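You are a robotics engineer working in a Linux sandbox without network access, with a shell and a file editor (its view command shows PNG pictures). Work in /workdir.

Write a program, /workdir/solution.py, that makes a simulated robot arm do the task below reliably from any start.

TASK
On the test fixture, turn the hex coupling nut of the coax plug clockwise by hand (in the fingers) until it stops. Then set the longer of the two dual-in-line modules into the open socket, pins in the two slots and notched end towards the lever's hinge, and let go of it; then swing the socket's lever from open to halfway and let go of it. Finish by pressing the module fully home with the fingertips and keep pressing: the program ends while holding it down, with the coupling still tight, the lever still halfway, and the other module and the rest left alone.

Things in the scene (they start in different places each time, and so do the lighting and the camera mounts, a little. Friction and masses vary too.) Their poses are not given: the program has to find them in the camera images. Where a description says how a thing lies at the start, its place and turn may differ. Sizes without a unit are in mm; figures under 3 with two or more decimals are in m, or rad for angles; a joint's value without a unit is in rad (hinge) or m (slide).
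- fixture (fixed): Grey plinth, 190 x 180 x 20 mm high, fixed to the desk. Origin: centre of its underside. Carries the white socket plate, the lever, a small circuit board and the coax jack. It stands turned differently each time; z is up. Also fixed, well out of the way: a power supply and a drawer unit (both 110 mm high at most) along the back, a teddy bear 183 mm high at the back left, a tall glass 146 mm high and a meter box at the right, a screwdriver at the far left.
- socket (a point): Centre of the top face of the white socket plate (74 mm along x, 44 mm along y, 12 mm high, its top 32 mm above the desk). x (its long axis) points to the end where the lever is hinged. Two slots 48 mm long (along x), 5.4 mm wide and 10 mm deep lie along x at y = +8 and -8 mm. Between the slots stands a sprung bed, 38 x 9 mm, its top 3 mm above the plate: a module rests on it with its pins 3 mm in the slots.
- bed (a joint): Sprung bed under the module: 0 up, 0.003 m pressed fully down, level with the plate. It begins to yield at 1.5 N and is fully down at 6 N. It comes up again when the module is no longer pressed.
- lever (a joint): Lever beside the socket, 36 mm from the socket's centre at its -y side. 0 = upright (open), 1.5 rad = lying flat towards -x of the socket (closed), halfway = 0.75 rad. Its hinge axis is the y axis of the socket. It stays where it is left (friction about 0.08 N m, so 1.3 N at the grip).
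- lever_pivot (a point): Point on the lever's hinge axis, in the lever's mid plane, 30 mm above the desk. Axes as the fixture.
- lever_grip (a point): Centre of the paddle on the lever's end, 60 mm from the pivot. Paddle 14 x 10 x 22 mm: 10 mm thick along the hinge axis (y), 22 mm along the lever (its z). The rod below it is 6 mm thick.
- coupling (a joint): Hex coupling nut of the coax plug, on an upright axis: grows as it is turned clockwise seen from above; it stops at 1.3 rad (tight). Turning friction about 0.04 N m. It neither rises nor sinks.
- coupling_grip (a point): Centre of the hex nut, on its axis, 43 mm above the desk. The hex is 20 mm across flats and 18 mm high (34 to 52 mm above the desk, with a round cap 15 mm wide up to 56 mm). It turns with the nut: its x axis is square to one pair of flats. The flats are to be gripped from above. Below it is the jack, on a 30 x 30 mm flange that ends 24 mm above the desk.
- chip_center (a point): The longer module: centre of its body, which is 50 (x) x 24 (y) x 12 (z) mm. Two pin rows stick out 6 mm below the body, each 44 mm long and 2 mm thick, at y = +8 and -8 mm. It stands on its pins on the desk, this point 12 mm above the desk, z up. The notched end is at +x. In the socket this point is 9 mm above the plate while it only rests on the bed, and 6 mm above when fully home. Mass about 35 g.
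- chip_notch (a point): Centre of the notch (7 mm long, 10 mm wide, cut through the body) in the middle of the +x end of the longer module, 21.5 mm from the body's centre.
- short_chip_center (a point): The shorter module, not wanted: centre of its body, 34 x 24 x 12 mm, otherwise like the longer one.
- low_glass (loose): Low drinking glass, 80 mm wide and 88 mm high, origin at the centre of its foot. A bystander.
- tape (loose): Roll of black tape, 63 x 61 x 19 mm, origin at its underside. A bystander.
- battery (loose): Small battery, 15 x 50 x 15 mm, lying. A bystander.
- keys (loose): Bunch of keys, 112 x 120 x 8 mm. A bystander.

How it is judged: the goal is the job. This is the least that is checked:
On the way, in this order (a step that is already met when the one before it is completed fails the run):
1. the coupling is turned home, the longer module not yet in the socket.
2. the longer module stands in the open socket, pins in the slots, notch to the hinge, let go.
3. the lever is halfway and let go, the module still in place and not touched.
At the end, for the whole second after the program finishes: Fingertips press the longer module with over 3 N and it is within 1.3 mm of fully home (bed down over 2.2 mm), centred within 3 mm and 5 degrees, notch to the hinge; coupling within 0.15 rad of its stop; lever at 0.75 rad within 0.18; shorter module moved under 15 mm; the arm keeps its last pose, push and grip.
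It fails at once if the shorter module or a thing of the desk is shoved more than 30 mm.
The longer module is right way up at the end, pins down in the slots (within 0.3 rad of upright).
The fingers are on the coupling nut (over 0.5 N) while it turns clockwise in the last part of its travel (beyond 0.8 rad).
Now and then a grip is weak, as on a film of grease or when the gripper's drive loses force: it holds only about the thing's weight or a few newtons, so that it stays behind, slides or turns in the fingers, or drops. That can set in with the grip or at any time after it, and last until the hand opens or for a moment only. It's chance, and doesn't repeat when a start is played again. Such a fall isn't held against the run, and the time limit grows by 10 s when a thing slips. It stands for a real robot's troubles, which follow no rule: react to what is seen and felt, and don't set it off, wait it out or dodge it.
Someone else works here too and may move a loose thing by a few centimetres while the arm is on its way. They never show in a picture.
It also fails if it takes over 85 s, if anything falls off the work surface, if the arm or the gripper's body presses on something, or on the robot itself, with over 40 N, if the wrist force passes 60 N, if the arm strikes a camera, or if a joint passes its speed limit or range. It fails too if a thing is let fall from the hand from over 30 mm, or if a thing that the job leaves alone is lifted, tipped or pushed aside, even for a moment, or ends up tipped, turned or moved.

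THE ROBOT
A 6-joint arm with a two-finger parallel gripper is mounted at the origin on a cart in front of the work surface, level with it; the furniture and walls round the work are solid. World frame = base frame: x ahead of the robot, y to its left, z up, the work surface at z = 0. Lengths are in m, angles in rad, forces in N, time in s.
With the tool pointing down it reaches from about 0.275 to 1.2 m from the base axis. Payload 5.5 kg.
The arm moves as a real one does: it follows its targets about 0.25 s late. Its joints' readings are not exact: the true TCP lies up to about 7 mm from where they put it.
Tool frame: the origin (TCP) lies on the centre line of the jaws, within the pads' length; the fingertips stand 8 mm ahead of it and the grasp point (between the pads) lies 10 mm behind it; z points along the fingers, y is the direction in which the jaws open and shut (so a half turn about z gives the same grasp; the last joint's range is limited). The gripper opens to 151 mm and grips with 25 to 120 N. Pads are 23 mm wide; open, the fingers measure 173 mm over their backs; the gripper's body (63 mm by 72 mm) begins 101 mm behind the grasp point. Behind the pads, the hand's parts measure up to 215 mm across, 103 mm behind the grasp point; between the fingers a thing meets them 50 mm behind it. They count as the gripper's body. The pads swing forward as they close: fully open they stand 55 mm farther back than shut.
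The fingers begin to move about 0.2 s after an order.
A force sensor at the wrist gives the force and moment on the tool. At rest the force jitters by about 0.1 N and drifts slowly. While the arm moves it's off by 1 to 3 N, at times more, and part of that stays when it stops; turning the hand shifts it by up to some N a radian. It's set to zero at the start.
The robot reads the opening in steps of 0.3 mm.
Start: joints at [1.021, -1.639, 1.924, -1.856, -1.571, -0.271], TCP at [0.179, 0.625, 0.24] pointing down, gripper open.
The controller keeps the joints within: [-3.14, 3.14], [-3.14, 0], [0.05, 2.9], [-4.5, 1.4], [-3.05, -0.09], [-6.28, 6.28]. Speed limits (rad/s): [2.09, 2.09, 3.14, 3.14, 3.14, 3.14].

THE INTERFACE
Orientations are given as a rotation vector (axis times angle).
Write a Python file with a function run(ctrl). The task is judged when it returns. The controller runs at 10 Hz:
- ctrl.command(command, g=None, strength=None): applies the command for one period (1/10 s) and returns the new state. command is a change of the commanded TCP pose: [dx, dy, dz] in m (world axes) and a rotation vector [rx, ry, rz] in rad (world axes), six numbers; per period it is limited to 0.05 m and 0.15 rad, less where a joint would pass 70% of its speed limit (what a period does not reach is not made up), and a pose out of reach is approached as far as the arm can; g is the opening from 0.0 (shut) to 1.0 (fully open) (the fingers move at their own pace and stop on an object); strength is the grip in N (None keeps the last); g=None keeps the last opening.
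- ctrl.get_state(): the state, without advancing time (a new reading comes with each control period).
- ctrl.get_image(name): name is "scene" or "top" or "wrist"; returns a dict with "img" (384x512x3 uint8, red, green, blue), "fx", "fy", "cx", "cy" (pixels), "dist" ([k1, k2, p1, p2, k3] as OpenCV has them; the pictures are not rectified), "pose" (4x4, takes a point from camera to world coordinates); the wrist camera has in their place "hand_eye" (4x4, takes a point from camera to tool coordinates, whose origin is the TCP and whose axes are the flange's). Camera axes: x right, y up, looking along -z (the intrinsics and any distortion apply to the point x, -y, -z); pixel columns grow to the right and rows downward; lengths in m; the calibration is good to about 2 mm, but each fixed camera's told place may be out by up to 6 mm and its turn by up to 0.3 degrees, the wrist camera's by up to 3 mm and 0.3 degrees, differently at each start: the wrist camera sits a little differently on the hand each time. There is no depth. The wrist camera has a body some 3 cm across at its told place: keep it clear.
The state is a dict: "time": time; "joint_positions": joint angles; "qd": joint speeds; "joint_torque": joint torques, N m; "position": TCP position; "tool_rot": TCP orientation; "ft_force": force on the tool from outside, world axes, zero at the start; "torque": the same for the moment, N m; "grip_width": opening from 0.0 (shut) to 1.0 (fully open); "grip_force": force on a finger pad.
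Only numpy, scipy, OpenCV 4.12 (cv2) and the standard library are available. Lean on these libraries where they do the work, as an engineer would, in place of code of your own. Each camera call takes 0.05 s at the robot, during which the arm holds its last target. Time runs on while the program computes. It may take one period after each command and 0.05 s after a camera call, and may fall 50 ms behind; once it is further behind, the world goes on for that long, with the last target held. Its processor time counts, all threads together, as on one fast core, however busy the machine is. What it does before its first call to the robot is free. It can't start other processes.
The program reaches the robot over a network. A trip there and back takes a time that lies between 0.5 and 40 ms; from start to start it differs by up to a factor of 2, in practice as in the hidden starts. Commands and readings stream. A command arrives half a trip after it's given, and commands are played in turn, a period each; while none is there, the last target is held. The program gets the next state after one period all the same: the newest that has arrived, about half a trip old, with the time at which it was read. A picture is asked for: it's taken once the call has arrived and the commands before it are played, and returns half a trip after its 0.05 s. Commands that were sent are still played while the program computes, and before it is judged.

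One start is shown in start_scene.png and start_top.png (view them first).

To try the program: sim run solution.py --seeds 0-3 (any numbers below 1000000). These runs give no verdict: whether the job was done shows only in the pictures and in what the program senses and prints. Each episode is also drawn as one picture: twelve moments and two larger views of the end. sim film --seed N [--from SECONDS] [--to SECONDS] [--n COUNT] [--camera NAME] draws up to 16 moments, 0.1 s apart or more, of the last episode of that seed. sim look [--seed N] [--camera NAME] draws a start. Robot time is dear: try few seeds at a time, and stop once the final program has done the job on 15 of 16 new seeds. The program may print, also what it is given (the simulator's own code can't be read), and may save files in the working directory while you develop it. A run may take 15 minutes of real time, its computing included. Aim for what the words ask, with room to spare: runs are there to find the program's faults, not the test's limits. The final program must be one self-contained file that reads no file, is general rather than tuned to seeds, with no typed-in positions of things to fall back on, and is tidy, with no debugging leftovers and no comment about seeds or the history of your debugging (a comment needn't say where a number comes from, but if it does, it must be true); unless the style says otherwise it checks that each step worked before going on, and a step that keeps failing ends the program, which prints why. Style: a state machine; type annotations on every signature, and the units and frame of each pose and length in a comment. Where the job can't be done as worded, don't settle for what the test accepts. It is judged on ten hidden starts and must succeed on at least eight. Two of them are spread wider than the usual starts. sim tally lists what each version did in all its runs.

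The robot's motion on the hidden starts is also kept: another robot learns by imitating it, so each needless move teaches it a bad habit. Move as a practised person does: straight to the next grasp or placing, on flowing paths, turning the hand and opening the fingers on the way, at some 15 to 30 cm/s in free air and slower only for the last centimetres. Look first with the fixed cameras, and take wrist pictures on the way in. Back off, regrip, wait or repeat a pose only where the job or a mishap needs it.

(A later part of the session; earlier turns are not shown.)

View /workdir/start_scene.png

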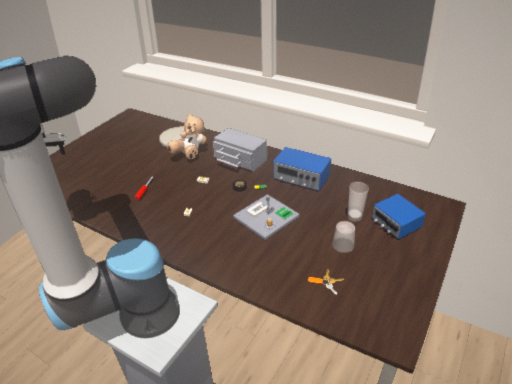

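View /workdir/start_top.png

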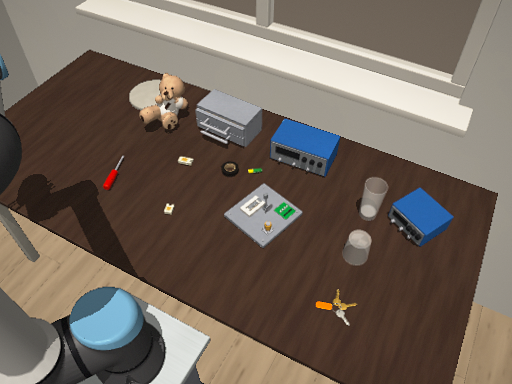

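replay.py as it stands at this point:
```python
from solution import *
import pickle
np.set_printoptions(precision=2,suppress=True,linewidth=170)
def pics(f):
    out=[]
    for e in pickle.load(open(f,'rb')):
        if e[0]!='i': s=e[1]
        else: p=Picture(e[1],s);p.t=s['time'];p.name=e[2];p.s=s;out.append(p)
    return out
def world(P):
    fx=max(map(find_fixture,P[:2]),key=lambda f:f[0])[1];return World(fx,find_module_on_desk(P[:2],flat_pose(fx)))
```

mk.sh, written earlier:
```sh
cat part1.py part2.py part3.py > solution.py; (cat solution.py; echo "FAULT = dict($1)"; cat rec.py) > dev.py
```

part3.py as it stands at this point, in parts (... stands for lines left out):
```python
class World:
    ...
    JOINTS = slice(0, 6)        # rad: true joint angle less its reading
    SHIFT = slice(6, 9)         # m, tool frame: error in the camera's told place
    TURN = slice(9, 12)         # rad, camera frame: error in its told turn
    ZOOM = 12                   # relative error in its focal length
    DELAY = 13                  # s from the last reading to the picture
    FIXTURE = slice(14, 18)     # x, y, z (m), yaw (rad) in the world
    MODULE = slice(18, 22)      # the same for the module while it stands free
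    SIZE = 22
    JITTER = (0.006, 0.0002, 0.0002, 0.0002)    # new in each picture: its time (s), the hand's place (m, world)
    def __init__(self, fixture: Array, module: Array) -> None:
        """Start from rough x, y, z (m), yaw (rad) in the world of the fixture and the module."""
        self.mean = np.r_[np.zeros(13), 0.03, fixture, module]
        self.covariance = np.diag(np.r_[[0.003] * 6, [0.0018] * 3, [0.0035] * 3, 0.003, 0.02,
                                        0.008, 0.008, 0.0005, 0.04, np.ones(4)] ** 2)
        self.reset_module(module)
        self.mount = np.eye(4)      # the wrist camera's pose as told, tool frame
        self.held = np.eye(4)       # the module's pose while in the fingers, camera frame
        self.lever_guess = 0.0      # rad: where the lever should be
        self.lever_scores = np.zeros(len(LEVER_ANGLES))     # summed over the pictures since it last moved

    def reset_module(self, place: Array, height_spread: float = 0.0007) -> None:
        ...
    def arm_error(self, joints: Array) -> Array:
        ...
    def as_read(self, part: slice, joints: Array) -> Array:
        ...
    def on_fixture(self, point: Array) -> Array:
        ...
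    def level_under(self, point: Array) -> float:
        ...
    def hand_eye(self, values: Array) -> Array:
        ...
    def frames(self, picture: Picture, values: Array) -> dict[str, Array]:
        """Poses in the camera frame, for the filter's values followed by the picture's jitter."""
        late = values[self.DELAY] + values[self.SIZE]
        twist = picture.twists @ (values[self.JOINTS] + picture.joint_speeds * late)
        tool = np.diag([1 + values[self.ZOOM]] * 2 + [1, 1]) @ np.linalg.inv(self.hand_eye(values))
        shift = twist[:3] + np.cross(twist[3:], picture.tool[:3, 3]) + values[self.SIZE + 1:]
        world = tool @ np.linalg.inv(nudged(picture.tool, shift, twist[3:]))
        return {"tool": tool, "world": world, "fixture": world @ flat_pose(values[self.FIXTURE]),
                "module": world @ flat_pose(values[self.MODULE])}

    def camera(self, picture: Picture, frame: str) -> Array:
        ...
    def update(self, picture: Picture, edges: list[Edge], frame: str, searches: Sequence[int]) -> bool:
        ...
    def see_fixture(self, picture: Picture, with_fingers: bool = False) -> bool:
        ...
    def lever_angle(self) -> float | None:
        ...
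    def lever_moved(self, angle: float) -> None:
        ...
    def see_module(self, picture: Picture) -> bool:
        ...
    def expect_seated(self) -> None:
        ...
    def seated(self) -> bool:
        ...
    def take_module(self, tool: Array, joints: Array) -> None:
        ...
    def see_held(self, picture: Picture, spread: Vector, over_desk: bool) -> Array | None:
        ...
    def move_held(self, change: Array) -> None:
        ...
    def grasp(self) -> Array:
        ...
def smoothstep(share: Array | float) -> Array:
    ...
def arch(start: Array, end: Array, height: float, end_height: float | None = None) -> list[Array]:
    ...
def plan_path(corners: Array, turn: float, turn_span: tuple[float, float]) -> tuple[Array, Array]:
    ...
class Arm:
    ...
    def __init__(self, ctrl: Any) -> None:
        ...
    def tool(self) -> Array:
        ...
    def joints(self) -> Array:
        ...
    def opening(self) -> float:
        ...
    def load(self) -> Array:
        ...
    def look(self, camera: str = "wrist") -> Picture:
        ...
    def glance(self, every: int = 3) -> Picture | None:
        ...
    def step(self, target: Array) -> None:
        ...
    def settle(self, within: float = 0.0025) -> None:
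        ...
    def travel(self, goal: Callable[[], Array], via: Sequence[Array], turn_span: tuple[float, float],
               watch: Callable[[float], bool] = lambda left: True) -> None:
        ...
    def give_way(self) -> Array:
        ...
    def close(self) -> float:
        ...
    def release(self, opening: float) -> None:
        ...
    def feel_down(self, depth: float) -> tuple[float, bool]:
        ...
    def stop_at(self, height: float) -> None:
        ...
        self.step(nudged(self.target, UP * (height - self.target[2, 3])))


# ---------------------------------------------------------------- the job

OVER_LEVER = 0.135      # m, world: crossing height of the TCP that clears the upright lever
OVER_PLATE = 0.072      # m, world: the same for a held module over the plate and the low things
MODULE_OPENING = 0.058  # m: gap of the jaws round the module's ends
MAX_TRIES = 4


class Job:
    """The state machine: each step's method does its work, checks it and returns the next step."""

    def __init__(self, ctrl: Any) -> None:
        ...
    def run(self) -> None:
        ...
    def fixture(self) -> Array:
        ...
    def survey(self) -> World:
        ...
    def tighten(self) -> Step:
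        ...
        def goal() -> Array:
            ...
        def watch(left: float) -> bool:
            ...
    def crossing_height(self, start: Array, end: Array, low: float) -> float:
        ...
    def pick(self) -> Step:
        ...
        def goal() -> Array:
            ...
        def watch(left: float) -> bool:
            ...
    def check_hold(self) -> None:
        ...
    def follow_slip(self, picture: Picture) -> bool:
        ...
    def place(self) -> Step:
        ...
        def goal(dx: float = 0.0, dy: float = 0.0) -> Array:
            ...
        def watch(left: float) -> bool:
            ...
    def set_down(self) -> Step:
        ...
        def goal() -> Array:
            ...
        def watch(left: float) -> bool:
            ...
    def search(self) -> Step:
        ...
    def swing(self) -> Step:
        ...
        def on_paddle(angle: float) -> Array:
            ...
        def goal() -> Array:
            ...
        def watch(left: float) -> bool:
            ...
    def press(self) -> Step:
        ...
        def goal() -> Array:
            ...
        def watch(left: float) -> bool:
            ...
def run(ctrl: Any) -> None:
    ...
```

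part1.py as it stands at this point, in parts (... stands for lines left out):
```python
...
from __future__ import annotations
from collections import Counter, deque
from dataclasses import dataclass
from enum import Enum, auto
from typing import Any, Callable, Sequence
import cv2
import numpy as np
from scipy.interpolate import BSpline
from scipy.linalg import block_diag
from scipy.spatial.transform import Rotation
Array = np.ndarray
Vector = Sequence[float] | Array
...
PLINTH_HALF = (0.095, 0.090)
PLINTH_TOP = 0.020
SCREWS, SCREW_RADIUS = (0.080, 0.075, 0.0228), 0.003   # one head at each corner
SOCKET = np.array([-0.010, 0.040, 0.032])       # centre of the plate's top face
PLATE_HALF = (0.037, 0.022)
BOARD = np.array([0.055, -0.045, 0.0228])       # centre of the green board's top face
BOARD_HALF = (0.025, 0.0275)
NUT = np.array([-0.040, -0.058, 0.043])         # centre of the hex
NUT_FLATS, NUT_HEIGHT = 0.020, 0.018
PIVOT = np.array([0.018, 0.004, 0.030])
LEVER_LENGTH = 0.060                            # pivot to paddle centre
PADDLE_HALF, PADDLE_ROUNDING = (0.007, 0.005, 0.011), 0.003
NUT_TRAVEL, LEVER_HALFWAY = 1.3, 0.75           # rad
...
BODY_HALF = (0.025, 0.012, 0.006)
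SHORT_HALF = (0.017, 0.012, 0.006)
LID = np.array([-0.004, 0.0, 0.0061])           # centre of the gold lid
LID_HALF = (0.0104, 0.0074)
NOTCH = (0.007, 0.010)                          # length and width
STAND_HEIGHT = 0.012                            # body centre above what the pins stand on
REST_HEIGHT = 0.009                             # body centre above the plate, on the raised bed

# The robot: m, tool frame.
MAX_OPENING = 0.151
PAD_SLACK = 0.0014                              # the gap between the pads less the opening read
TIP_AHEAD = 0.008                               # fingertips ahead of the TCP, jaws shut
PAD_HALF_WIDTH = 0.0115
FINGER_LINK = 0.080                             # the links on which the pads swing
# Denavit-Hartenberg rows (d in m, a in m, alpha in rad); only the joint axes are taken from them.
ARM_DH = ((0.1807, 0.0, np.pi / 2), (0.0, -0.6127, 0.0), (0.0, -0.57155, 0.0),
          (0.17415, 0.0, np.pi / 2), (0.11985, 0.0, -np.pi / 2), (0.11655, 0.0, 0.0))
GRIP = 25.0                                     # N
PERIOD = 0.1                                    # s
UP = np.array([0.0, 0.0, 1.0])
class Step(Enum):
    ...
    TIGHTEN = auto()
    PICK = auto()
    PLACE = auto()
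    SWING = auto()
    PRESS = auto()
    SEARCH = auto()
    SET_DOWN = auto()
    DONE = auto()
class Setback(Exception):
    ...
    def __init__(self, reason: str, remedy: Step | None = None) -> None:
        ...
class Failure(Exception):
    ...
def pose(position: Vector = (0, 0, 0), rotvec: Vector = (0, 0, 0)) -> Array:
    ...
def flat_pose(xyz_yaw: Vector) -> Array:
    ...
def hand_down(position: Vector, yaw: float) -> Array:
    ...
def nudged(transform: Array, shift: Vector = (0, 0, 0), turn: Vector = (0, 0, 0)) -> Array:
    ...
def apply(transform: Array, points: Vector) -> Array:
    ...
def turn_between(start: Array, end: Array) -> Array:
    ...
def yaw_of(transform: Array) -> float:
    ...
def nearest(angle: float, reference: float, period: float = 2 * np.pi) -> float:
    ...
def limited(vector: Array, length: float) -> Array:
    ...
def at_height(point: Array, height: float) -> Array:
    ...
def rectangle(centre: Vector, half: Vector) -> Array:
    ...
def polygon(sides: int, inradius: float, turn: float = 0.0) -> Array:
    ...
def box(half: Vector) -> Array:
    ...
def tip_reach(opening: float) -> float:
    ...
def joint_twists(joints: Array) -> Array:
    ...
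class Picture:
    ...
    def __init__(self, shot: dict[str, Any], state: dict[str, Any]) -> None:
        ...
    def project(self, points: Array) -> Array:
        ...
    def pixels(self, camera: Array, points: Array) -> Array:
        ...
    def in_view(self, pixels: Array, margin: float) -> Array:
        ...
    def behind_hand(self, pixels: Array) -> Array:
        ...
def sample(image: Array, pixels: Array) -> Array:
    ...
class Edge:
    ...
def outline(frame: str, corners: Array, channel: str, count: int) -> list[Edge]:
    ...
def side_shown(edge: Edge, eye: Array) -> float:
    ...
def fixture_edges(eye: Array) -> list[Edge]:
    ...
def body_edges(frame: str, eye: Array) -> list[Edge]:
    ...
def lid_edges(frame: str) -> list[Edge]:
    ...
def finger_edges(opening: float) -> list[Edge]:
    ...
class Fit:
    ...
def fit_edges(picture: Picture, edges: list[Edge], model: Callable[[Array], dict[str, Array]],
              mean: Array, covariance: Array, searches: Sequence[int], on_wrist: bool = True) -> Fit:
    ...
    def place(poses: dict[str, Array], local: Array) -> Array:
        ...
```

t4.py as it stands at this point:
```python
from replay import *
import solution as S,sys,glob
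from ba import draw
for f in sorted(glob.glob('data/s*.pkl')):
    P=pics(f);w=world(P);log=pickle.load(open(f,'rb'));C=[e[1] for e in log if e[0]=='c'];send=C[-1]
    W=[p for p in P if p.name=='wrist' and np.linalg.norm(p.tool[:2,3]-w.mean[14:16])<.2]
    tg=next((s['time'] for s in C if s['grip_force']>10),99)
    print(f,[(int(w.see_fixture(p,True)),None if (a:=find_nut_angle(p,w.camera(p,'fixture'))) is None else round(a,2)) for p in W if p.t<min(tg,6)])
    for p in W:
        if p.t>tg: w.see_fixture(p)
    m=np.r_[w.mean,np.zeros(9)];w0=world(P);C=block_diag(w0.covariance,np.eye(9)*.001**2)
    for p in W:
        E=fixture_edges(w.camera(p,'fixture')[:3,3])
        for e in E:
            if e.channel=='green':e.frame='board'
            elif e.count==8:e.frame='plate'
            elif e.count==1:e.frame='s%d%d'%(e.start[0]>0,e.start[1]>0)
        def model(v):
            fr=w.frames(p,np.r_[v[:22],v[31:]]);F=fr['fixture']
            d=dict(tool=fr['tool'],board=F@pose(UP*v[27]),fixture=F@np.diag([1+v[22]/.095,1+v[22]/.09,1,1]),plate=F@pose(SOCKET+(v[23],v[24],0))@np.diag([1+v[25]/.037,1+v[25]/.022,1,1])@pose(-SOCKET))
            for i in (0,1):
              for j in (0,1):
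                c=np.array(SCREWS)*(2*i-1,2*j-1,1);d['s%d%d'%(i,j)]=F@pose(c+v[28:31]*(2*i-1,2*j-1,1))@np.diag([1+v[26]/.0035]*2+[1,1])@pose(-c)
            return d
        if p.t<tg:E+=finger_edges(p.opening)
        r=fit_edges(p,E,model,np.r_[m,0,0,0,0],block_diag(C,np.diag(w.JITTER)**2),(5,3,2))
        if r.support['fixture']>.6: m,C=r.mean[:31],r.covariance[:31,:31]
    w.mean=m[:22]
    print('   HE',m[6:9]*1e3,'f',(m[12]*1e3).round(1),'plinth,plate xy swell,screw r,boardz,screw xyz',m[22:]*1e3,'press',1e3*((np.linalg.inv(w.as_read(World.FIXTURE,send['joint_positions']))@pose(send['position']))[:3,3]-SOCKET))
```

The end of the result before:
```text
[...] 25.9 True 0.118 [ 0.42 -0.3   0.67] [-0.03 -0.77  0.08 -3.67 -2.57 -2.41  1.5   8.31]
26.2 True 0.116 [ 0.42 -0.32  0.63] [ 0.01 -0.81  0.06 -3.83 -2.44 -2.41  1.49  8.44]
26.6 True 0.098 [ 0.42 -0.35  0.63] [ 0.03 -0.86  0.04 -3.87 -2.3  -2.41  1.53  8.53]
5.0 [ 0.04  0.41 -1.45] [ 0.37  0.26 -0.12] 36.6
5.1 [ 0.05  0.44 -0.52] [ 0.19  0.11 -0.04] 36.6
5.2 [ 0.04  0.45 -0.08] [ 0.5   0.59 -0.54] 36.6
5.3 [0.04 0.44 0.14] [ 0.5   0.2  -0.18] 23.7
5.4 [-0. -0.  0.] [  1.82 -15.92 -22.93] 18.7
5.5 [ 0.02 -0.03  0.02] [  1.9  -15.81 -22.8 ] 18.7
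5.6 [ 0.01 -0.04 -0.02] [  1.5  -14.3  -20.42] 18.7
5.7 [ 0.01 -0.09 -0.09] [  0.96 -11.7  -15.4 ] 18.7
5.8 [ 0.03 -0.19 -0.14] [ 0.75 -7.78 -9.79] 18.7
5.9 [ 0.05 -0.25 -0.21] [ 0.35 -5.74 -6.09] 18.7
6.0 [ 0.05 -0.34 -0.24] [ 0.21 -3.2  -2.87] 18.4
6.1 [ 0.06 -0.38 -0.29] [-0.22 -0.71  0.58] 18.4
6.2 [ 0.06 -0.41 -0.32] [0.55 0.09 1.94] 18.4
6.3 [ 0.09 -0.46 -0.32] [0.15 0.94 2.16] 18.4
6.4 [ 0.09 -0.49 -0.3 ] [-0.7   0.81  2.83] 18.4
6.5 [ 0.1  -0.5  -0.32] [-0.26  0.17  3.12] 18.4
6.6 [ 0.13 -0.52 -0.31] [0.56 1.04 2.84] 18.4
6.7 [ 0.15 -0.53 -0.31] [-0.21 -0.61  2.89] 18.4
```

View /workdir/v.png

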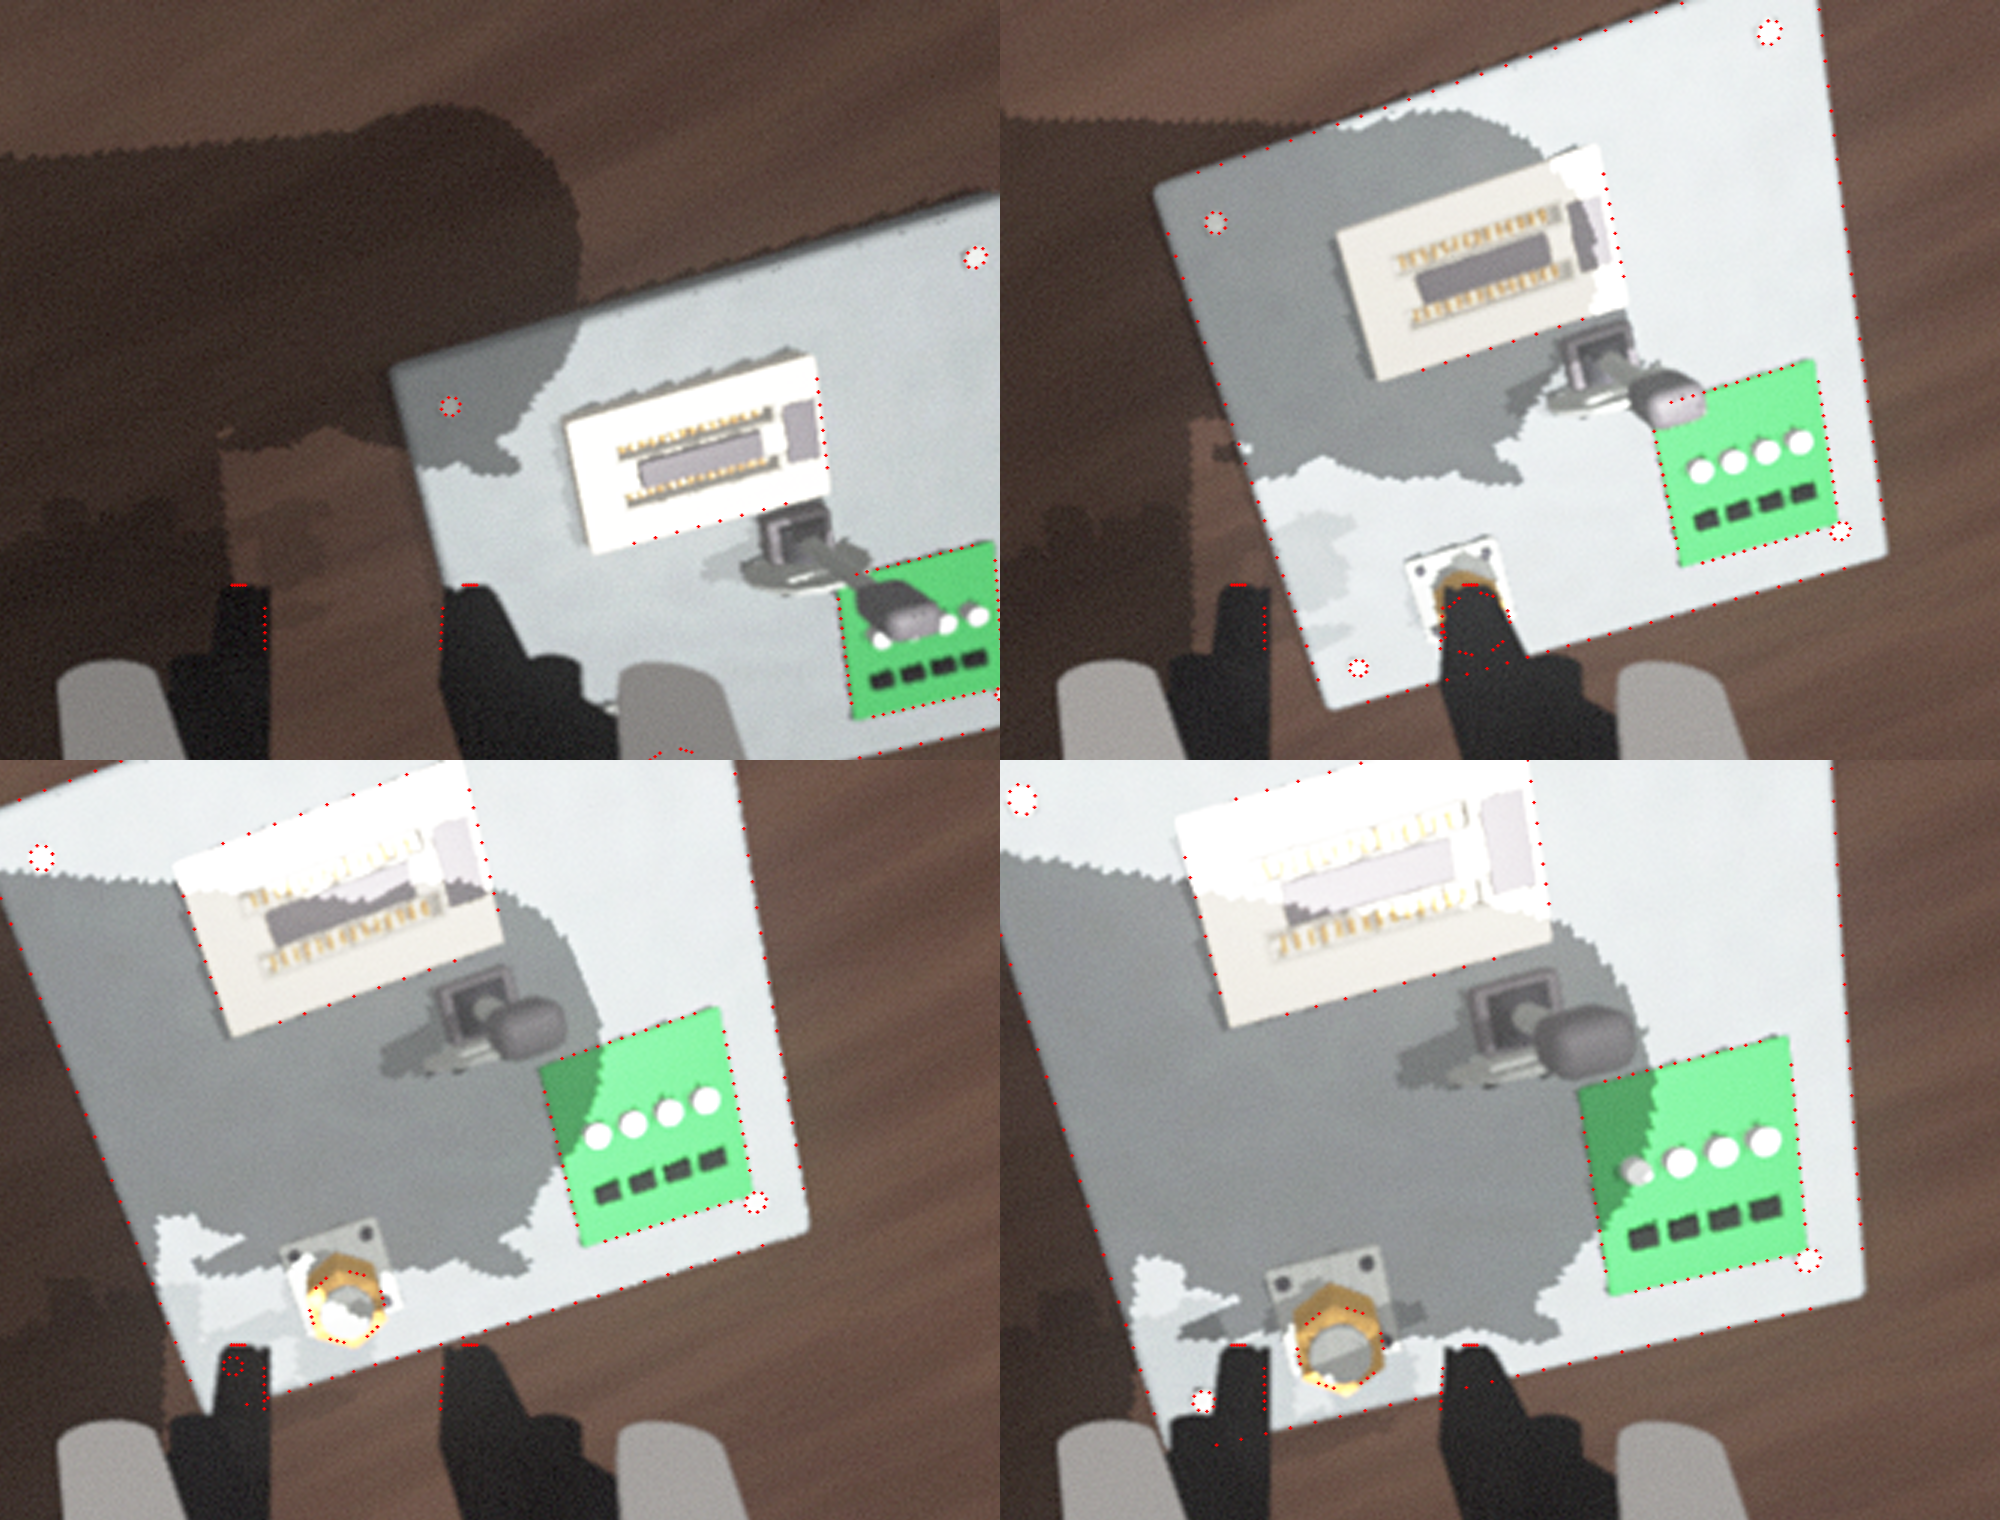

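```bash
cd /workdir; python3 - <<'E'
s=open('part3.py').read()
s=s.replace("    SIZE = 22\n","    GAP, TIP = 22, 23           # how the fingers look: relative error in their gap, error in their width (m)\n    SIZE = 24\n")
s=s.replace("0.03, fixture, module]","0.025, fixture, module, -0.02, 0.0]").replace("0.04, np.ones(4)] ** 2)","0.04, np.ones(4), 0.03, 0.0003] ** 2)")
s=s.replace('''        return {"tool": tool, "world"''','''        fingers = tool @ pose((values[self.TIP], 0, 0)) @ np.diag([1, 1 + values[self.GAP], 1, 1])
        return {"tool": fingers, "world"''').replace("MODULE_OPENING = 0.058","MODULE_OPENING = 0.059")
open('part3.py','w').write(s)
s=open('part1.py').read()
s=s.replace("# the gap between the pads less the opening read","# a gripped thing's width less the opening read")
open('part1.py','w').write(s)
E
sh mk.sh; cat > t10.py <<'E'
from replay import *
import glob
for f in sorted(glob.glob('data/s*.pkl')+glob.glob('data/r_*.pkl')):
    P=pics(f);w=world(P);C=[e[1] for e in pickle.load(open(f,'rb')) if e[0]=='c']
    i=next((i for i,s in enumerate(C) if s['grip_force']>10),None)
    if i is None: continue
    g=C[i];T=pose(g['position'],g['tool_rot'])
    for p in P[2:]:
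        if p.t<g['time']: w.see_fixture(p,True)
    s=C[i+9];F=T[:3,:3].T@(s['ft_force']-C[i-2]['ft_force'])
    print(f,'nut est - TCP after yielding',1e3*T[:3,:3].T@((w.as_read(World.FIXTURE,g['joint_positions'])@pose(NUT))[:3,3]-s['position']),'F',F,w.mean[6:9]*1e3,w.mean[22:]*1e3)
E
python3 t10.py
```

```text
data/r_182730.pkl nut est - TCP after yielding [0.08 0.28 2.09] F [-0.35  0.35  2.7 ] [-1.09 -1.59  1.42] [-34.84   0.04]
data/r_193877.pkl nut est - TCP after yielding [-0.04  0.44  1.72] F [ 0.83 -2.24 -6.05] [ 0.38  1.74 -0.1 ] [-31.35   0.02]
data/r_201899.pkl nut est - TCP after yielding [-0.42 -0.06  3.23] F [0.18 2.51 1.34] [-1.79 -0.04  1.4 ] [-28.16   0.05]
data/r_205571.pkl nut est - TCP after yielding [-0.31  0.06  2.65] F [0.51 1.56 0.37] [ 1.32 -0.38 -0.78] [-26.02  -0.04]
data/r_208887.pkl nut est - TCP after yielding [-0.57  0.08  3.06] F [-0.07  1.07  0.22] [-1.17 -0.88  0.45] [-22.22   0.05]
data/s11.pkl nut est - TCP after yielding [-0.53 -0.21  2.35] F [0.45 5.06 0.02] [ 1.57 -0.19 -0.84] [-26.11  -0.04]
data/s12.pkl nut est - TCP after yielding [-0.38  0.    2.78] F [-1.69  3.26  4.78] [-1.67  0.01  1.31] [-29.47   0.05]
data/s13.pkl nut est - TCP after yielding [0.07 0.28 1.89] F [-0.67 -0.29  3.77] [-1.02 -1.59  1.48] [-34.27   0.04]
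data/s25.pkl nut est - TCP after yielding [-0.26  0.03  0.36] F [ 0.68 -0.59 -1.95] [0.14 1.85 0.66] [-30.85  -0.  ]
data/s7.pkl nut est - TCP after yielding [-0.49  0.1   1.97] F [0.4  2.23 0.04] [-0.73  0.71  0.58] [-27.21   0.02]
data/s8.pkl nut est - TCP after yielding [-0.31 -0.01  2.64] F [ 0.55  2.34 -0.32] [-0.47  0.92  0.29] [-27.53   0.01]
data/s9.pkl nut est - TCP after yielding [-0.49 -0.22  3.21] F [-0.36  4.8   2.34] [-0.68 -0.92 -0.36] [-24.46   0.06]
```

```bash
cd /workdir; sed -i 's/module, -0.02, 0.0\]/module, -0.028, 0.0]/' part3.py; sh mk.sh; cat > t11.py <<'E'
from replay import *
import glob
for f in sorted(glob.glob('data/r_*.pkl')+['data/s7.pkl','data/s8.pkl','data/s25.pkl']):
    P=pics(f);w=world(P)
    for p in P[2:]:
        if p.name=='wrist' and np.linalg.norm(p.tool[:2,3]-w.mean[14:16])<.15: w.see_fixture(p,p.t<4.6)
    print(f,[None if (a:=find_nut_angle(p,w.camera(p,'fixture'))) is None else round(nearest(a,1.3,np.pi/3),2) for p in P[-3:]])
E
python3 t11.py; cat solution.py; awk 'length>120' solution.py | wc -l
```

```text
data/r_182730.pkl [1.39, 1.34, 1.41]
data/r_193877.pkl [1.23, 1.31, 1.26]
data/r_201899.pkl [1.28, 1.31, 1.34]
data/r_205571.pkl [1.2, 1.31, 1.31]
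data/r_208887.pkl [1.2, 1.34, 1.28]
data/s25.pkl [1.26, 1.31, 1.36]
data/s7.pkl [1.31, 1.31, 1.34]
data/s8.pkl [1.26, 1.41, 1.34]
"""Tighten the coax nut, seat the longer module, half close the lever, press the module home.

Units: metres, radians, newtons and seconds; image positions are in pixels.
A pose is a 4x4 matrix that takes points from the named frame to the world unless said otherwise.
Frames:
  world    the robot's base, z up, the desk at z = 0
  tool     origin at the TCP, z along the fingers, y along the jaws, the wrist camera on its +x side
  fixture  centre of the plinth's underside, x towards the lever's hinge, z up
  module   centre of the longer module's body, x towards the notch, z up
  camera   as OpenCV has it: x right, y down, z ahead
"""
from __future__ import annotations

from collections import Counter, deque
from dataclasses import dataclass
from enum import Enum, auto
from typing import Any, Callable, Sequence

import cv2
import numpy as np
from scipy.interpolate import BSpline
from scipy.linalg import block_diag
from scipy.spatial.transform import Rotation

Array = np.ndarray
Vector = Sequence[float] | Array

cv2.setNumThreads(1)

# The fixture's layout: m, fixture frame.
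PLINTH_HALF = (0.095, 0.090)
PLINTH_TOP = 0.020
SCREWS, SCREW_RADIUS = (0.080, 0.075, 0.0228), 0.003   # one head at each corner
SOCKET = np.array([-0.010, 0.040, 0.032])       # centre of the plate's top face
PLATE_HALF = (0.037, 0.022)
BOARD = np.array([0.055, -0.045, 0.0228])       # centre of the green board's top face
BOARD_HALF = (0.025, 0.0275)
NUT = np.array([-0.040, -0.058, 0.043])         # centre of the hex
NUT_FLATS, NUT_HEIGHT = 0.020, 0.018
PIVOT = np.array([0.018, 0.004, 0.030])
LEVER_LENGTH = 0.060                            # pivot to paddle centre
PADDLE_HALF, PADDLE_ROUNDING = (0.007, 0.005, 0.011), 0.003
NUT_TRAVEL, LEVER_HALFWAY = 1.3, 0.75           # rad

# The modules: m, module frame.
BODY_HALF = (0.025, 0.012, 0.006)
SHORT_HALF = (0.017, 0.012, 0.006)
LID = np.array([-0.004, 0.0, 0.0061])           # centre of the gold lid
LID_HALF = (0.0104, 0.0074)
NOTCH = (0.007, 0.010)                          # length and width
STAND_HEIGHT = 0.012                            # body centre above what the pins stand on
REST_HEIGHT = 0.009                             # body centre above the plate, on the raised bed

# The robot: m, tool frame.
MAX_OPENING = 0.151
PAD_SLACK = 0.0014                              # a gripped thing's width less the opening read
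TIP_AHEAD = 0.008                               # fingertips ahead of the TCP, jaws shut
PAD_HALF_WIDTH = 0.0115
FINGER_LINK = 0.080                             # the links on which the pads swing
# Denavit-Hartenberg rows (d in m, a in m, alpha in rad); only the joint axes are taken from them.
ARM_DH = ((0.1807, 0.0, np.pi / 2), (0.0, -0.6127, 0.0), (0.0, -0.57155, 0.0),
          (0.17415, 0.0, np.pi / 2), (0.11985, 0.0, -np.pi / 2), (0.11655, 0.0, 0.0))
GRIP = 25.0                                     # N
PERIOD = 0.1                                    # s
UP = np.array([0.0, 0.0, 1.0])


class Step(Enum):
    """The states of the job; SEARCH and SET_DOWN only follow a mishap."""
    TIGHTEN = auto()
    PICK = auto()
    PLACE = auto()
    SWING = auto()
    PRESS = auto()
    SEARCH = auto()
    SET_DOWN = auto()
    DONE = auto()


class Setback(Exception):
    """A step went wrong in a way that another step, or by default another try, can mend."""

    def __init__(self, reason: str, remedy: Step | None = None) -> None:
        super().__init__(reason)
        self.remedy = remedy


class Failure(Exception):
    """The job cannot go on; the message says why."""


# ---------------------------------------------------------------- geometry

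def pose(position: Vector = (0, 0, 0), rotvec: Vector = (0, 0, 0)) -> Array:
    """Pose from a position (m) and a rotation vector (rad), both in the parent frame."""
    result = np.eye(4)
    result[:3, :3] = cv2.Rodrigues(np.array(rotvec, float))[0]
    result[:3, 3] = position
    return result


def flat_pose(xyz_yaw: Vector) -> Array:
    """Upright pose from x, y, z (m) and yaw (rad) in the parent frame."""
    return pose(xyz_yaw[:3], UP * xyz_yaw[3])


def hand_down(position: Vector, yaw: float) -> Array:
    """Tool pose pointing down, the TCP at position (m) and its x axis at yaw (rad), parent frame."""
    return pose(position, UP * yaw) @ np.diag([1.0, -1.0, -1.0, 1.0])


def nudged(transform: Array, shift: Vector = (0, 0, 0), turn: Vector = (0, 0, 0)) -> Array:
    """A pose shifted (m) and turned (rad) about its own origin, both along its parent frame's axes."""
    return pose(transform[:3, 3] + shift, turn) @ pose(-transform[:3, 3]) @ transform


def apply(transform: Array, points: Vector) -> Array:
    """Points (m) taken from a pose's own frame to its parent frame."""
    return np.asarray(points) @ transform[:3, :3].T + transform[:3, 3]


def turn_between(start: Array, end: Array) -> Array:
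    """Rotation vector (rad, parent frame) that turns one pose into another."""
    return Rotation.from_matrix(end[:3, :3] @ start[:3, :3].T).as_rotvec()


def yaw_of(transform: Array) -> float:
    """Heading (rad, parent frame) of a pose's x axis."""
    return float(np.arctan2(transform[1, 0], transform[0, 0]))


def nearest(angle: float, reference: float, period: float = 2 * np.pi) -> float:
    """The angle (rad) shifted by whole periods to lie nearest to the reference."""
    return angle - period * round((angle - reference) / period)


def limited(vector: Array, length: float) -> Array:
    """The vector cut to the given length at most."""
    return vector * min(1.0, length / max(float(np.linalg.norm(vector)), 1e-12))


def at_height(point: Array, height: float) -> Array:
    """The point (m, world) moved straight up or down to a height (m)."""
    return np.r_[point[:2], height]


def rectangle(centre: Vector, half: Vector) -> Array:
    """Corners (m, frame of centre) of a level rectangle, anticlockwise from above."""
    return np.asarray(centre) + np.array([[1, -1, 0], [1, 1, 0], [-1, 1, 0], [-1, -1, 0]]) * (*half[:2], 0)


def polygon(sides: int, inradius: float, turn: float = 0.0) -> Array:
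    """Corners (m) of a level regular polygon about its own centre, anticlockwise, a side facing turn (rad)."""
    around = turn + (np.arange(sides) + 0.5) * 2 * np.pi / sides
    return np.c_[np.cos(around), np.sin(around), np.zeros(sides)] * inradius / np.cos(np.pi / sides)


def box(half: Vector) -> Array:
    """Corners (m) of a box about its own centre."""
    return np.vstack([rectangle(UP * side * half[2], half) for side in (1, -1)])


def tip_reach(opening: float) -> float:
    """How far (m, tool z) the fingertips stand ahead of the TCP at an opening (m)."""
    return TIP_AHEAD - FINGER_LINK + float(np.sqrt(FINGER_LINK ** 2 - opening ** 2 / 4))


def joint_twists(joints: Array) -> Array:
    """6x6: shift (m) and turn (rad) of the hand about the world origin per rad of each joint."""
    link = flat_pose((0, 0, 0, np.pi))
    columns = []
    for angle, (d, a, alpha) in zip(joints, ARM_DH):
        columns.append(np.r_[np.cross(link[:3, 3], link[:3, 2]), link[:3, 2]])
        link = link @ flat_pose((0, 0, d, angle)) @ pose((a, 0, 0), (alpha, 0, 0))
    return np.array(columns).T


# ---------------------------------------------------------------- pictures

class Picture:
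    """A camera picture with its lens model and the colour channels that tell the parts apart."""

    def __init__(self, shot: dict[str, Any], state: dict[str, Any]) -> None:
        self.rgb = shot["img"].astype(np.float32)
        self.lens = np.array([[shot["fx"], 0, shot["cx"]], [0, shot["fy"], shot["cy"]], [0, 0, 1]])
        self.distortion = np.asarray(shot["dist"], float)
        # Camera pose as told: in the tool frame for the wrist camera, else in the world.
        self.mount = shot["hand_eye" if "hand_eye" in shot else "pose"] @ np.diag([1.0, -1.0, -1.0, 1.0])
        self.tool = pose(state["position"], state["tool_rot"])      # as the joints read it
        self.twists = joint_twists(state["joint_positions"])
        self.joint_speeds = np.asarray(state["qd"])
        self.opening = state["grip_width"] * MAX_OPENING + PAD_SLACK
        self.holding = state["grip_force"] > 1.0
        red, green, blue = cv2.split(self.rgb)
        self.channels = {"light": (green + blue) / 2, "green": green - (red + blue) / 2,
                         "gold": (red + green) / 2 - blue}

    def project(self, points: Array) -> Array:
        """Pixels of points given in m, camera frame."""
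        k1, k2, p1, p2, k3 = self.distortion
        x, y = points[..., 0] / points[..., 2], points[..., 1] / points[..., 2]
        r2 = np.minimum(x * x + y * y, 1.5)
        radial = 1 + r2 * (k1 + r2 * (k2 + r2 * k3))
        u = x * radial + 2 * p1 * x * y + p2 * (r2 + 2 * x * x)
        v = y * radial + 2 * p2 * x * y + p1 * (r2 + 2 * y * y)
        return np.stack([u, v], -1) * np.diag(self.lens)[:2] + self.lens[:2, 2]

    def pixels(self, camera: Array, points: Array) -> Array:
        """Pixels of points (m) given in the same frame as the camera's pose."""
        return self.project((points - camera[:3, 3]) @ camera[:3, :3])

    def in_view(self, pixels: Array, margin: float) -> Array:
        """Which pixels lie at least margin (px) inside the picture."""
        return np.all((pixels > margin) & (pixels < np.array(self.rgb.shape[1::-1]) - 1 - margin), -1)

    def behind_hand(self, pixels: Array) -> Array:
        """Which pixels of a wrist picture the fingers, their links and what they hold may cover."""
        tips = self.pixels(self.mount, np.array(
            [[PAD_HALF_WIDTH, side * self.opening / 2, tip_reach(self.opening)] for side in (-1, 1)]))
        below = pixels[..., 1] - tips[0, 1]
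        u = pixels[..., 0]
        between = (u > tips[0, 0] + 6) & (u < tips[1, 0] - 6) & (below < 35) & (not self.holding)
        spread = np.where(below > 12, 100 + 0.3 * below, 34)
        return (below > -9) & (u > tips[0, 0] - spread) & (u < tips[1, 0] + spread) & ~between


def sample(image: Array, pixels: Array) -> Array:
    """The image read at an (n, m, 2) array of pixel positions."""
    return cv2.remap(image, pixels.astype(np.float32), None, cv2.INTER_LINEAR, borderMode=cv2.BORDER_REPLICATE)


@dataclass
class Edge:
    """A straight edge of a part; looking from start to end, the part lies to the left."""
    frame: str          # which frame start and end are given in
    start: Array        # m
    end: Array          # m
    channel: str        # the colour channel that it shows in
    sign: int           # +1 where the part is higher in that channel than its surroundings, else -1
    count: int          # number of points measured along it


def outline(frame: str, corners: Array, channel: str, count: int) -> list[Edge]:
    """Edges of a level face whose corners (m, in frame) go anticlockwise from above."""
    return [Edge(frame, a, b, channel, 1, count) for a, b in zip(corners, np.roll(corners, -1, 0))]


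def side_shown(edge: Edge, eye: Array) -> float:
    """How much of the upright face below a level edge shows from eye (m, the edge's frame), as a slope."""
    along, sight = edge.end - edge.start, eye - edge.start
    return float((along[1] * sight[0] - along[0] * sight[1]) / np.linalg.norm(along) / sight[2])


def fixture_edges(eye: Array) -> list[Edge]:
    """The rims of the plinth, its screws, the socket plate and the board, seen from eye (m, fixture frame).

    A rim whose side face shows is left out: the light decides whether its top or its foot stands out.
    """
    rounding, glare = 0.0004, 0.0007    # m by which the plinth looks smaller and the white plate larger
    rims = (outline("fixture", rectangle(UP * PLINTH_TOP, np.subtract(PLINTH_HALF, rounding)), "light", 24)
            + outline("fixture", rectangle(SOCKET, np.add(PLATE_HALF, glare)), "light", 8))
    edges = [edge for edge in rims if side_shown(edge, eye) < 0.02]
    for screw in rectangle(UP * SCREWS[2], SCREWS):
        edges += outline("fixture", screw + polygon(8, SCREW_RADIUS), "light", 1)
    return edges + outline("fixture", rectangle(BOARD, BOARD_HALF), "green", 12)


def body_edges(frame: str, eye: Array) -> list[Edge]:
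    """The module's silhouette as seen from eye (m, module frame), without the notch."""
    edges = outline(frame, rectangle(UP * BODY_HALF[2], BODY_HALF), "light", 12)
    for edge in edges:
        if side_shown(edge, eye) > 0:
            edge.start, edge.end = edge.start * (1, 1, -1), edge.end * (1, 1, -1)
    notched, *others = edges
    horn = (notched.end - notched.start) * 0.29
    return [Edge(frame, notched.start, notched.start + horn, "light", 1, 3),
            Edge(frame, notched.end - horn, notched.end, "light", 1, 3), *others]


def lid_edges(frame: str) -> list[Edge]:
    """The rim of the module's gold lid."""
    return outline(frame, rectangle(LID, LID_HALF), "gold", 8)


def finger_edges(opening: float) -> list[Edge]:
    """The inner and the front edge of each fingertip at an opening (m)."""
    z, y, x = tip_reach(opening), opening / 2, PAD_HALF_WIDTH
    ends = [((-0.007, y), (0.010, y)), ((0.010, -y), (-0.007, -y)),
            ((x, y + 0.003), (x, y + 0.008)), ((x, -y - 0.008), (x, -y - 0.003))]
    return [Edge("tool", np.array([*b, z]), np.array([*a, z]), "light", -1, 6) for a, b in ends]


@dataclass
class Fit:
    """Outcome of fitting edges to a picture."""
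    mean: Array
    covariance: Array
    support: dict[str, float]   # per frame, the share of the visible edge points found in place


def fit_edges(picture: Picture, edges: list[Edge], model: Callable[[Array], dict[str, Array]],
              mean: Array, covariance: Array, searches: Sequence[int], on_wrist: bool = True) -> Fit:
    """Iterated Kalman update of a parameter vector from the edges seen in one picture.

    model gives, for a parameter vector, each frame's pose in the camera frame;
    searches is how far (px) to look across each edge in the successive passes.
    """
    counts = [edge.count for edge in edges]
    points = np.vstack([np.linspace(e.start, e.end, e.count + 4)[2:-2] for e in edges])
    ahead = points + 1e-3 * np.repeat([e.end - e.start for e in edges], counts, 0)
    frames, channels, signs = (np.repeat([getattr(e, key) for e in edges], counts)
                               for key in ("frame", "channel", "sign"))
    members = {frame: frames == frame for frame in {edge.frame for edge in edges}}

    def place(poses: dict[str, Array], local: Array) -> Array:
        seen = np.empty_like(local)
        for frame, member in members.items():
            seen[member] = apply(poses[frame], local[member])
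        return picture.project(seen)

    poses = model(mean)
< truncated lines 330-940 >
...s flats and turn it clockwise until its stop is felt."""
        arm, world = self.arm, self.world
        views, readings = 0, []
        flats = nearest(np.pi / 2 - self.coupling, np.pi / 2 - 0.1, np.pi / 3) + self.coupling

        def goal() -> Array:
            tips_below_centre = NUT_HEIGHT / 2 - 0.003
            return self.fixture() @ hand_down(NUT + UP * (tip_reach(NUT_FLATS) - tips_below_centre),
                                              flats - self.coupling)

        def watch(left: float) -> bool:
            nonlocal views
            if 0.008 < left < 0.17 and (picture := arm.glance()) and world.see_fixture(picture, with_fingers=True):
                views += left < 0.09
                angle = find_nut_angle(picture, world.camera(picture, "fixture"))
                if angle is not None and left > 0.015:
                    readings.append(nearest(angle, self.coupling, np.pi / 3))
                    self.coupling = float(np.mean(readings))
            return left > 0.045 or len(readings) > 0 or views > 2    # else the closing jaws square the hex

        arm.order = 0.038
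        arm.travel(goal, arch(arm.target[:3, 3], goal()[:3, 3], OVER_LEVER + 0.01), (0.03, 0.07), watch)
        arm.settle()
        gap = arm.close()
        if abs(gap - NUT_FLATS) > 0.0025:
            arm.release(0.038)
            raise Setback(f"the jaws closed to {gap * 1000:.0f} mm, not on the nut's flats")

        start, asked, rate = arm.tool, 0.0, 0.0     # rad and rad/s clockwise
        to_stop = NUT_TRAVEL - self.coupling
        while arm.load[5] < 0.15 and arm.opening < gap + 0.0012 and asked < max(to_stop, 0) + 0.5:
            rate = min(rate + 0.35, float(np.clip(4 * (to_stop - asked), 0.25, 1.0)))
            asked += rate * PERIOD
            arm.step(nudged(arm.target, arm.give_way(), -UP * rate * PERIOD))
            gap = min(gap, arm.opening)
        stopped, turned = arm.load[5] >= 0.15, -turn_between(start, arm.tool)[2]
        self.coupling = min(self.coupling + turned, NUT_TRAVEL)
        arm.order = 0.032
        arm.step(nudged(arm.target, turn=UP * (asked - turned) / 2))
        arm.release(0.032)
        if not stopped:
            raise Setback("the fingers slipped round the nut")
        return Step.PICK

    def crossing_height(self, start: Array, end: Array, low: float) -> float:
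        """The height (m) at which to cross from start to end (m, world): low, unless the lever is in the way."""
        line = self.world.on_fixture(np.linspace(start, end, 30))
        x, y, _ = (line - SOCKET).T
        clear = (y > 0.8 * np.maximum(x, 0) - 0.004) | (np.linalg.norm((line - PIVOT)[:, :2], axis=1) > 0.13)
        return low if clear.all() else OVER_LEVER + 0.01

    def pick(self) -> Step:
        """Grip the longer module by its ends."""
        arm, world = self.arm, self.world
        seen, misses = False, 0
        yaw = yaw_of(self.fixture())    # within a quarter turn of this, either grip needs half a turn at most to place

        def goal() -> Array:
            nonlocal yaw
            module = world.as_read(World.MODULE, arm.joints)
            yaw = nearest(yaw_of(module) + np.pi / 2, yaw, np.pi)
            tips_below_centre = BODY_HALF[2] - 0.002
            return module @ hand_down(UP * (tip_reach(2 * BODY_HALF[0]) - tips_below_centre), yaw - yaw_of(module))

        def watch(left: float) -> bool:
            nonlocal seen, misses
            if arm.target[2, 3] > 0.11 or left < 0.15:
                arm.order = MODULE_OPENING
            if left < 0.14 and (picture := arm.glance()):
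                found = world.see_module(picture)
                seen, misses = seen or found, 0 if found else misses + 1
                if misses > 4:
                    raise Setback("the module is not where it was", Step.SEARCH)
            return left > 0.045 or seen and (misses == 0 or left < 0.02)

        here, there = arm.target[:3, 3], goal()[:3, 3]
        height = self.crossing_height(here, there, there[2] + 0.07)
        end_height = min(height, 0.11) if np.linalg.norm(there - here) > 0.3 else height
        arm.travel(goal, arch(here, there, height, end_height), (0.04, 0.07), watch)
        arm.settle()
        on_desk = world.level_under(there) == 0
        if on_desk:
            self.free_spot = world.as_read(World.MODULE, arm.joints)
        gap = arm.close()
        world.take_module(arm.tool, arm.joints)
        change = world.see_held(arm.look(), (0.0002, 0.002, 0.0001, 0.002, 0.002, 0.005), on_desk)
        if abs(gap - 2 * BODY_HALF[0]) > 0.002 or change is None:
            arm.release(MODULE_OPENING)
            raise Setback(f"the jaws closed to {gap * 1000:.0f} mm, not on the module's ends", Step.SEARCH)
        world.move_held(change)
        self.trail.clear()
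        return Step.PLACE

    def check_hold(self) -> None:
        """Raise a setback if the module has left the fingers, noting where it will have fallen."""
        arm, world = self.arm, self.world
        self.trail.append(world.arm_error(arm.joints) @ arm.tool @ np.linalg.inv(world.grasp()))
        if arm.opening > 2 * BODY_HALF[0] - 0.003:
            return
        arm.order = MODULE_OPENING
        spot = self.trail[0][:3, 3]
        world.reset_module(np.r_[at_height(spot, world.level_under(spot) + STAND_HEIGHT), yaw_of(self.trail[0])])
        near_fixture = np.all(np.abs(world.on_fixture(spot)[:2]) < np.add(PLINTH_HALF, 0.04))
        raise Setback("the module slipped out of the fingers", Step.SEARCH if near_fixture else Step.PICK)

    def follow_slip(self, picture: Picture) -> bool:
        """Allow for the module's sliding or rolling in the fingers; says whether it can still be placed."""
        change = self.world.see_held(picture, (0.0003, 0.0003, 0.004, 0.1, 0.002, 0.01), over_desk=False)
        if change is None:
            return False
        sight = self.world.held[2, :3]     # the camera's axis in the module frame; along it the lid tells little
        lid_shift = change[:3] + np.cross(change[3:], LID)
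        if np.linalg.norm(np.cross(lid_shift, sight)) > 0.0005:
            print(f"the module moved {np.linalg.norm(change[:3]) * 1000:.1f} mm and {change[3]:.2f} rad in the fingers")
            self.world.move_held(change)
        return self.world.grasp()[2, 2] < -np.cos(0.4)

    def place(self) -> Step:
        """Carry the module to the socket, lower its pins into the slots and let go."""
        arm, world = self.arm, self.world
        hover = 0.0055      # m above its place on the bed, so that the pins just clear the plate
        misses = 0

        def goal(dx: float = 0.0, dy: float = 0.0) -> Array:
            return self.fixture() @ pose(SOCKET + (dx, dy, REST_HEIGHT + hover)) @ world.grasp()

        def watch(left: float) -> bool:
            nonlocal misses
            self.check_hold()
            if 0.002 < left < 0.07 and (picture := arm.glance()):
                world.see_fixture(picture)
                misses = 0 if self.follow_slip(picture) else misses + 1
                if misses > 1:
                    raise Setback("the module has turned in the fingers", Step.SET_DOWN)
            return misses == 0 or left > 0.03

        here, there = arm.target[:3, 3], goal()[:3, 3]
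        arm.travel(goal, arch(here, there, self.crossing_height(here, there, OVER_PLATE)), (0.015, 0.07), watch)
        for dx, dy in ((0, 0), (0, 0.0018), (0, -0.0018), (0.002, 0), (-0.002, 0)):     # m, fixture frame
            if dx or dy:
                arm.step(goal())
                arm.settle(0.001)
                if not self.follow_slip(arm.look()):
                    break
                arm.step(goal(dx, dy))
            arm.settle()
            height, springy = arm.feel_down(hover + 0.007)
            self.check_hold()
            sunk = goal()[2, 3] - hover - height    # m below its place on the raised bed
            if sunk > (-0.002 if springy else 0.0):
                arm.order = MODULE_OPENING
                arm.stop_at(height)
                arm.release(MODULE_OPENING)
                world.expect_seated()
                return Step.SWING
            print(f"the pins missed the slots, {-sunk * 1000:.1f} mm high")
        raise Setback("the pins do not go into the slots", Step.SET_DOWN)

    def set_down(self) -> Step:
        """Stand the module where it came from, to take it afresh."""
        arm, world = self.arm, self.world

        def goal() -> Array:
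            return nudged(self.free_spot, UP * 0.012) @ world.grasp()

        def watch(left: float) -> bool:
            self.check_hold()
            return True

        here, there = arm.target[:3, 3], goal()[:3, 3]
        arm.travel(goal, arch(here, there, self.crossing_height(here, there, OVER_PLATE + 0.01)), (0.07, 0.03), watch)
        arm.settle()
        arm.feel_down(0.02)
        self.check_hold()
        arm.release(MODULE_OPENING)
        world.reset_module(np.r_[at_height(self.trail[-1][:3, 3], STAND_HEIGHT), yaw_of(self.trail[-1])])
        return Step.PICK

    def search(self) -> Step:
        """Find the module after a mishap: from where the hand is, else from higher up."""
        arm, world = self.arm, self.world
        last = world.mean[World.MODULE].copy()
        arm.order = MODULE_OPENING
        for rise in (False, True):
            if rise:
                view = hand_down(at_height(last, 0.19), yaw_of(arm.target)) @ pose((-0.04, 0, 0))
                arm.travel(lambda: view, [at_height(arm.target[:3, 3], 0.16)], (0.05, 0.0))
            arm.settle(0.01)
            picture = arm.look()
            camera = world.camera(picture, "world")
            places = [find_lid(picture, camera, np.r_[last[:2], level + STAND_HEIGHT, last[3]])
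                      for level in (SOCKET[2] - 0.001, PLINTH_TOP)]
            places += [place for _, place in find_modules(picture, camera, at_height(last, 0.0), (0.2, 0.2))]
            if rise:
                pictures = [arm.look(name) for name in ("top", "scene")]
                places.append(find_module_on_desk(pictures, flat_pose(world.mean[World.FIXTURE])))
            for place in places:
                if place is not None and abs(place[2] - STAND_HEIGHT - world.level_under(place[:3])) < 0.003:
                    world.reset_module(place)
                    if np.linalg.norm((world.on_fixture(place[:3]) - SOCKET)[:2]) < 0.004:
                        world.expect_seated()
                        return Step.SWING
                    return Step.PICK
        raise Setback("the module is nowhere to be seen standing on its pins")

    def swing(self) -> Step:
        """Check the module, then pinch the paddle, lead it along its arc to halfway and let go."""
        arm, world = self.arm, self.world
        module_views = 0

        def on_paddle(angle: float) -> Array:
            return self.fixture() @ hand_down(lever_pose(angle)[:3, 3], 0.0)

        def goal() -> Array:
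            angle = world.lever_angle()
            return on_paddle(world.lever_guess if angle is None else angle)

        def watch(left: float) -> bool:
            nonlocal module_views
            if arm.target[2, 3] > 0.115:
                arm.order = 0.028
            if left > 0.01 and arm.state["position"][2] > 0.06 and (picture := arm.glance(4)):
                world.see_fixture(picture)
                module_views += world.see_module(picture)
                if module_views > 1 and not world.seated():
                    raise Setback("the module does not sit in the socket", Step.PICK)
            return left > 0.03 or world.lever_angle() is not None

        here, there = arm.target[:3, 3], goal()[:3, 3]
        arm.travel(goal, arch(here, there, OVER_LEVER), (0.068, 0.025), watch)
        arm.settle()
        begin = world.lever_angle()
        gap = arm.close()
        if abs(gap - 2 * PADDLE_HALF[1]) > 0.002:
            world.lever_moved(begin)
            arm.release(0.024)
            raise Setback(f"the jaws closed to {gap * 1000:.0f} mm, not on the paddle")
        offset = arm.target[:3, 3] - on_paddle(begin)[:3, 3]
        swing = (LEVER_HALFWAY - begin) * 1.10      # rad: the paddle creeps a little as it turns between the pads
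        periods = 4 + int(abs(swing) / 0.08)
        for share in smoothstep(np.arange(1, periods + 3) / periods):
            angle = begin + share * swing
            ease, tangent = arm.give_way(), (self.fixture() @ lever_pose(angle))[:3, 0]
            offset = offset + ease - tangent * (ease @ tangent)
            arm.step(nudged(on_paddle(angle), offset))
        arm.release(0.022)
        world.lever_moved(LEVER_HALFWAY)
        return Step.PRESS

    def press(self) -> Step:
        """Check the lever on the way, then press the module home with the shut fingertips and hold it there."""
        arm, world = self.arm, self.world
        hover, bed_travel = 0.0045, 0.003       # m
        bed_full, bed_rate = 6.0, 1500.0        # N that puts the bed fully down, and its stiffness in N/m
        wanted = 12.0                           # N

        def goal() -> Array:
            return self.fixture() @ hand_down(SOCKET + UP * (REST_HEIGHT + BODY_HALF[2] + TIP_AHEAD + hover), -np.pi / 2)

        def watch(left: float) -> bool:
            if arm.target[2, 3] > 0.105:
                arm.order = 0.0
            if 0.005 < left < 0.06 and (picture := arm.glance()):
                world.see_fixture(picture)
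            if left > 0.02:
                return True
            angle = world.lever_angle()
            if angle is not None and abs(angle - LEVER_HALFWAY) > 0.1:
                raise Setback(f"the lever stands at {angle:.2f} rad", Step.SWING)
            return angle is not None

        arm.travel(goal, arch(arm.target[:3, 3], goal()[:3, 3], 0.118), (0.028, 0.04), watch)
        arm.settle()
        height, springy = arm.feel_down(hover + 0.006)
        home = goal()[2, 3] - hover - bed_travel    # m: the TCP's height with the module fully down
        if not springy or not home - 0.0015 < height < home + bed_travel + 0.0035:
            raise Setback("the module does not yield as it would on the sprung bed")
        home = height - (bed_full - arm.load[2]) / bed_rate
        arm.stop_at(home - 0.0004)
        steady = 0
        for tick in range(30):
            trim = 0.0 if tick < 3 else float(np.clip((wanted - arm.load[2]) * 1.2e-5, -0.0003, 0.0001))
            arm.step(nudged(arm.target, -UP * trim))
            steady = steady + 1 if abs(arm.load[2] - wanted) < 3.5 else 0
            if steady == 4:
                print(f"holding the module home with {arm.load[2]:.0f} N; lever at {world.lever_angle():.2f} rad")
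                return Step.DONE
        raise Setback("the pressing force does not settle")


def run(ctrl: Any) -> None:
    """Do the job, or print why it could not be done."""
    try:
        Job(ctrl).run()
    except Failure as failure:
        print(f"Stopped: {failure}")
1
```

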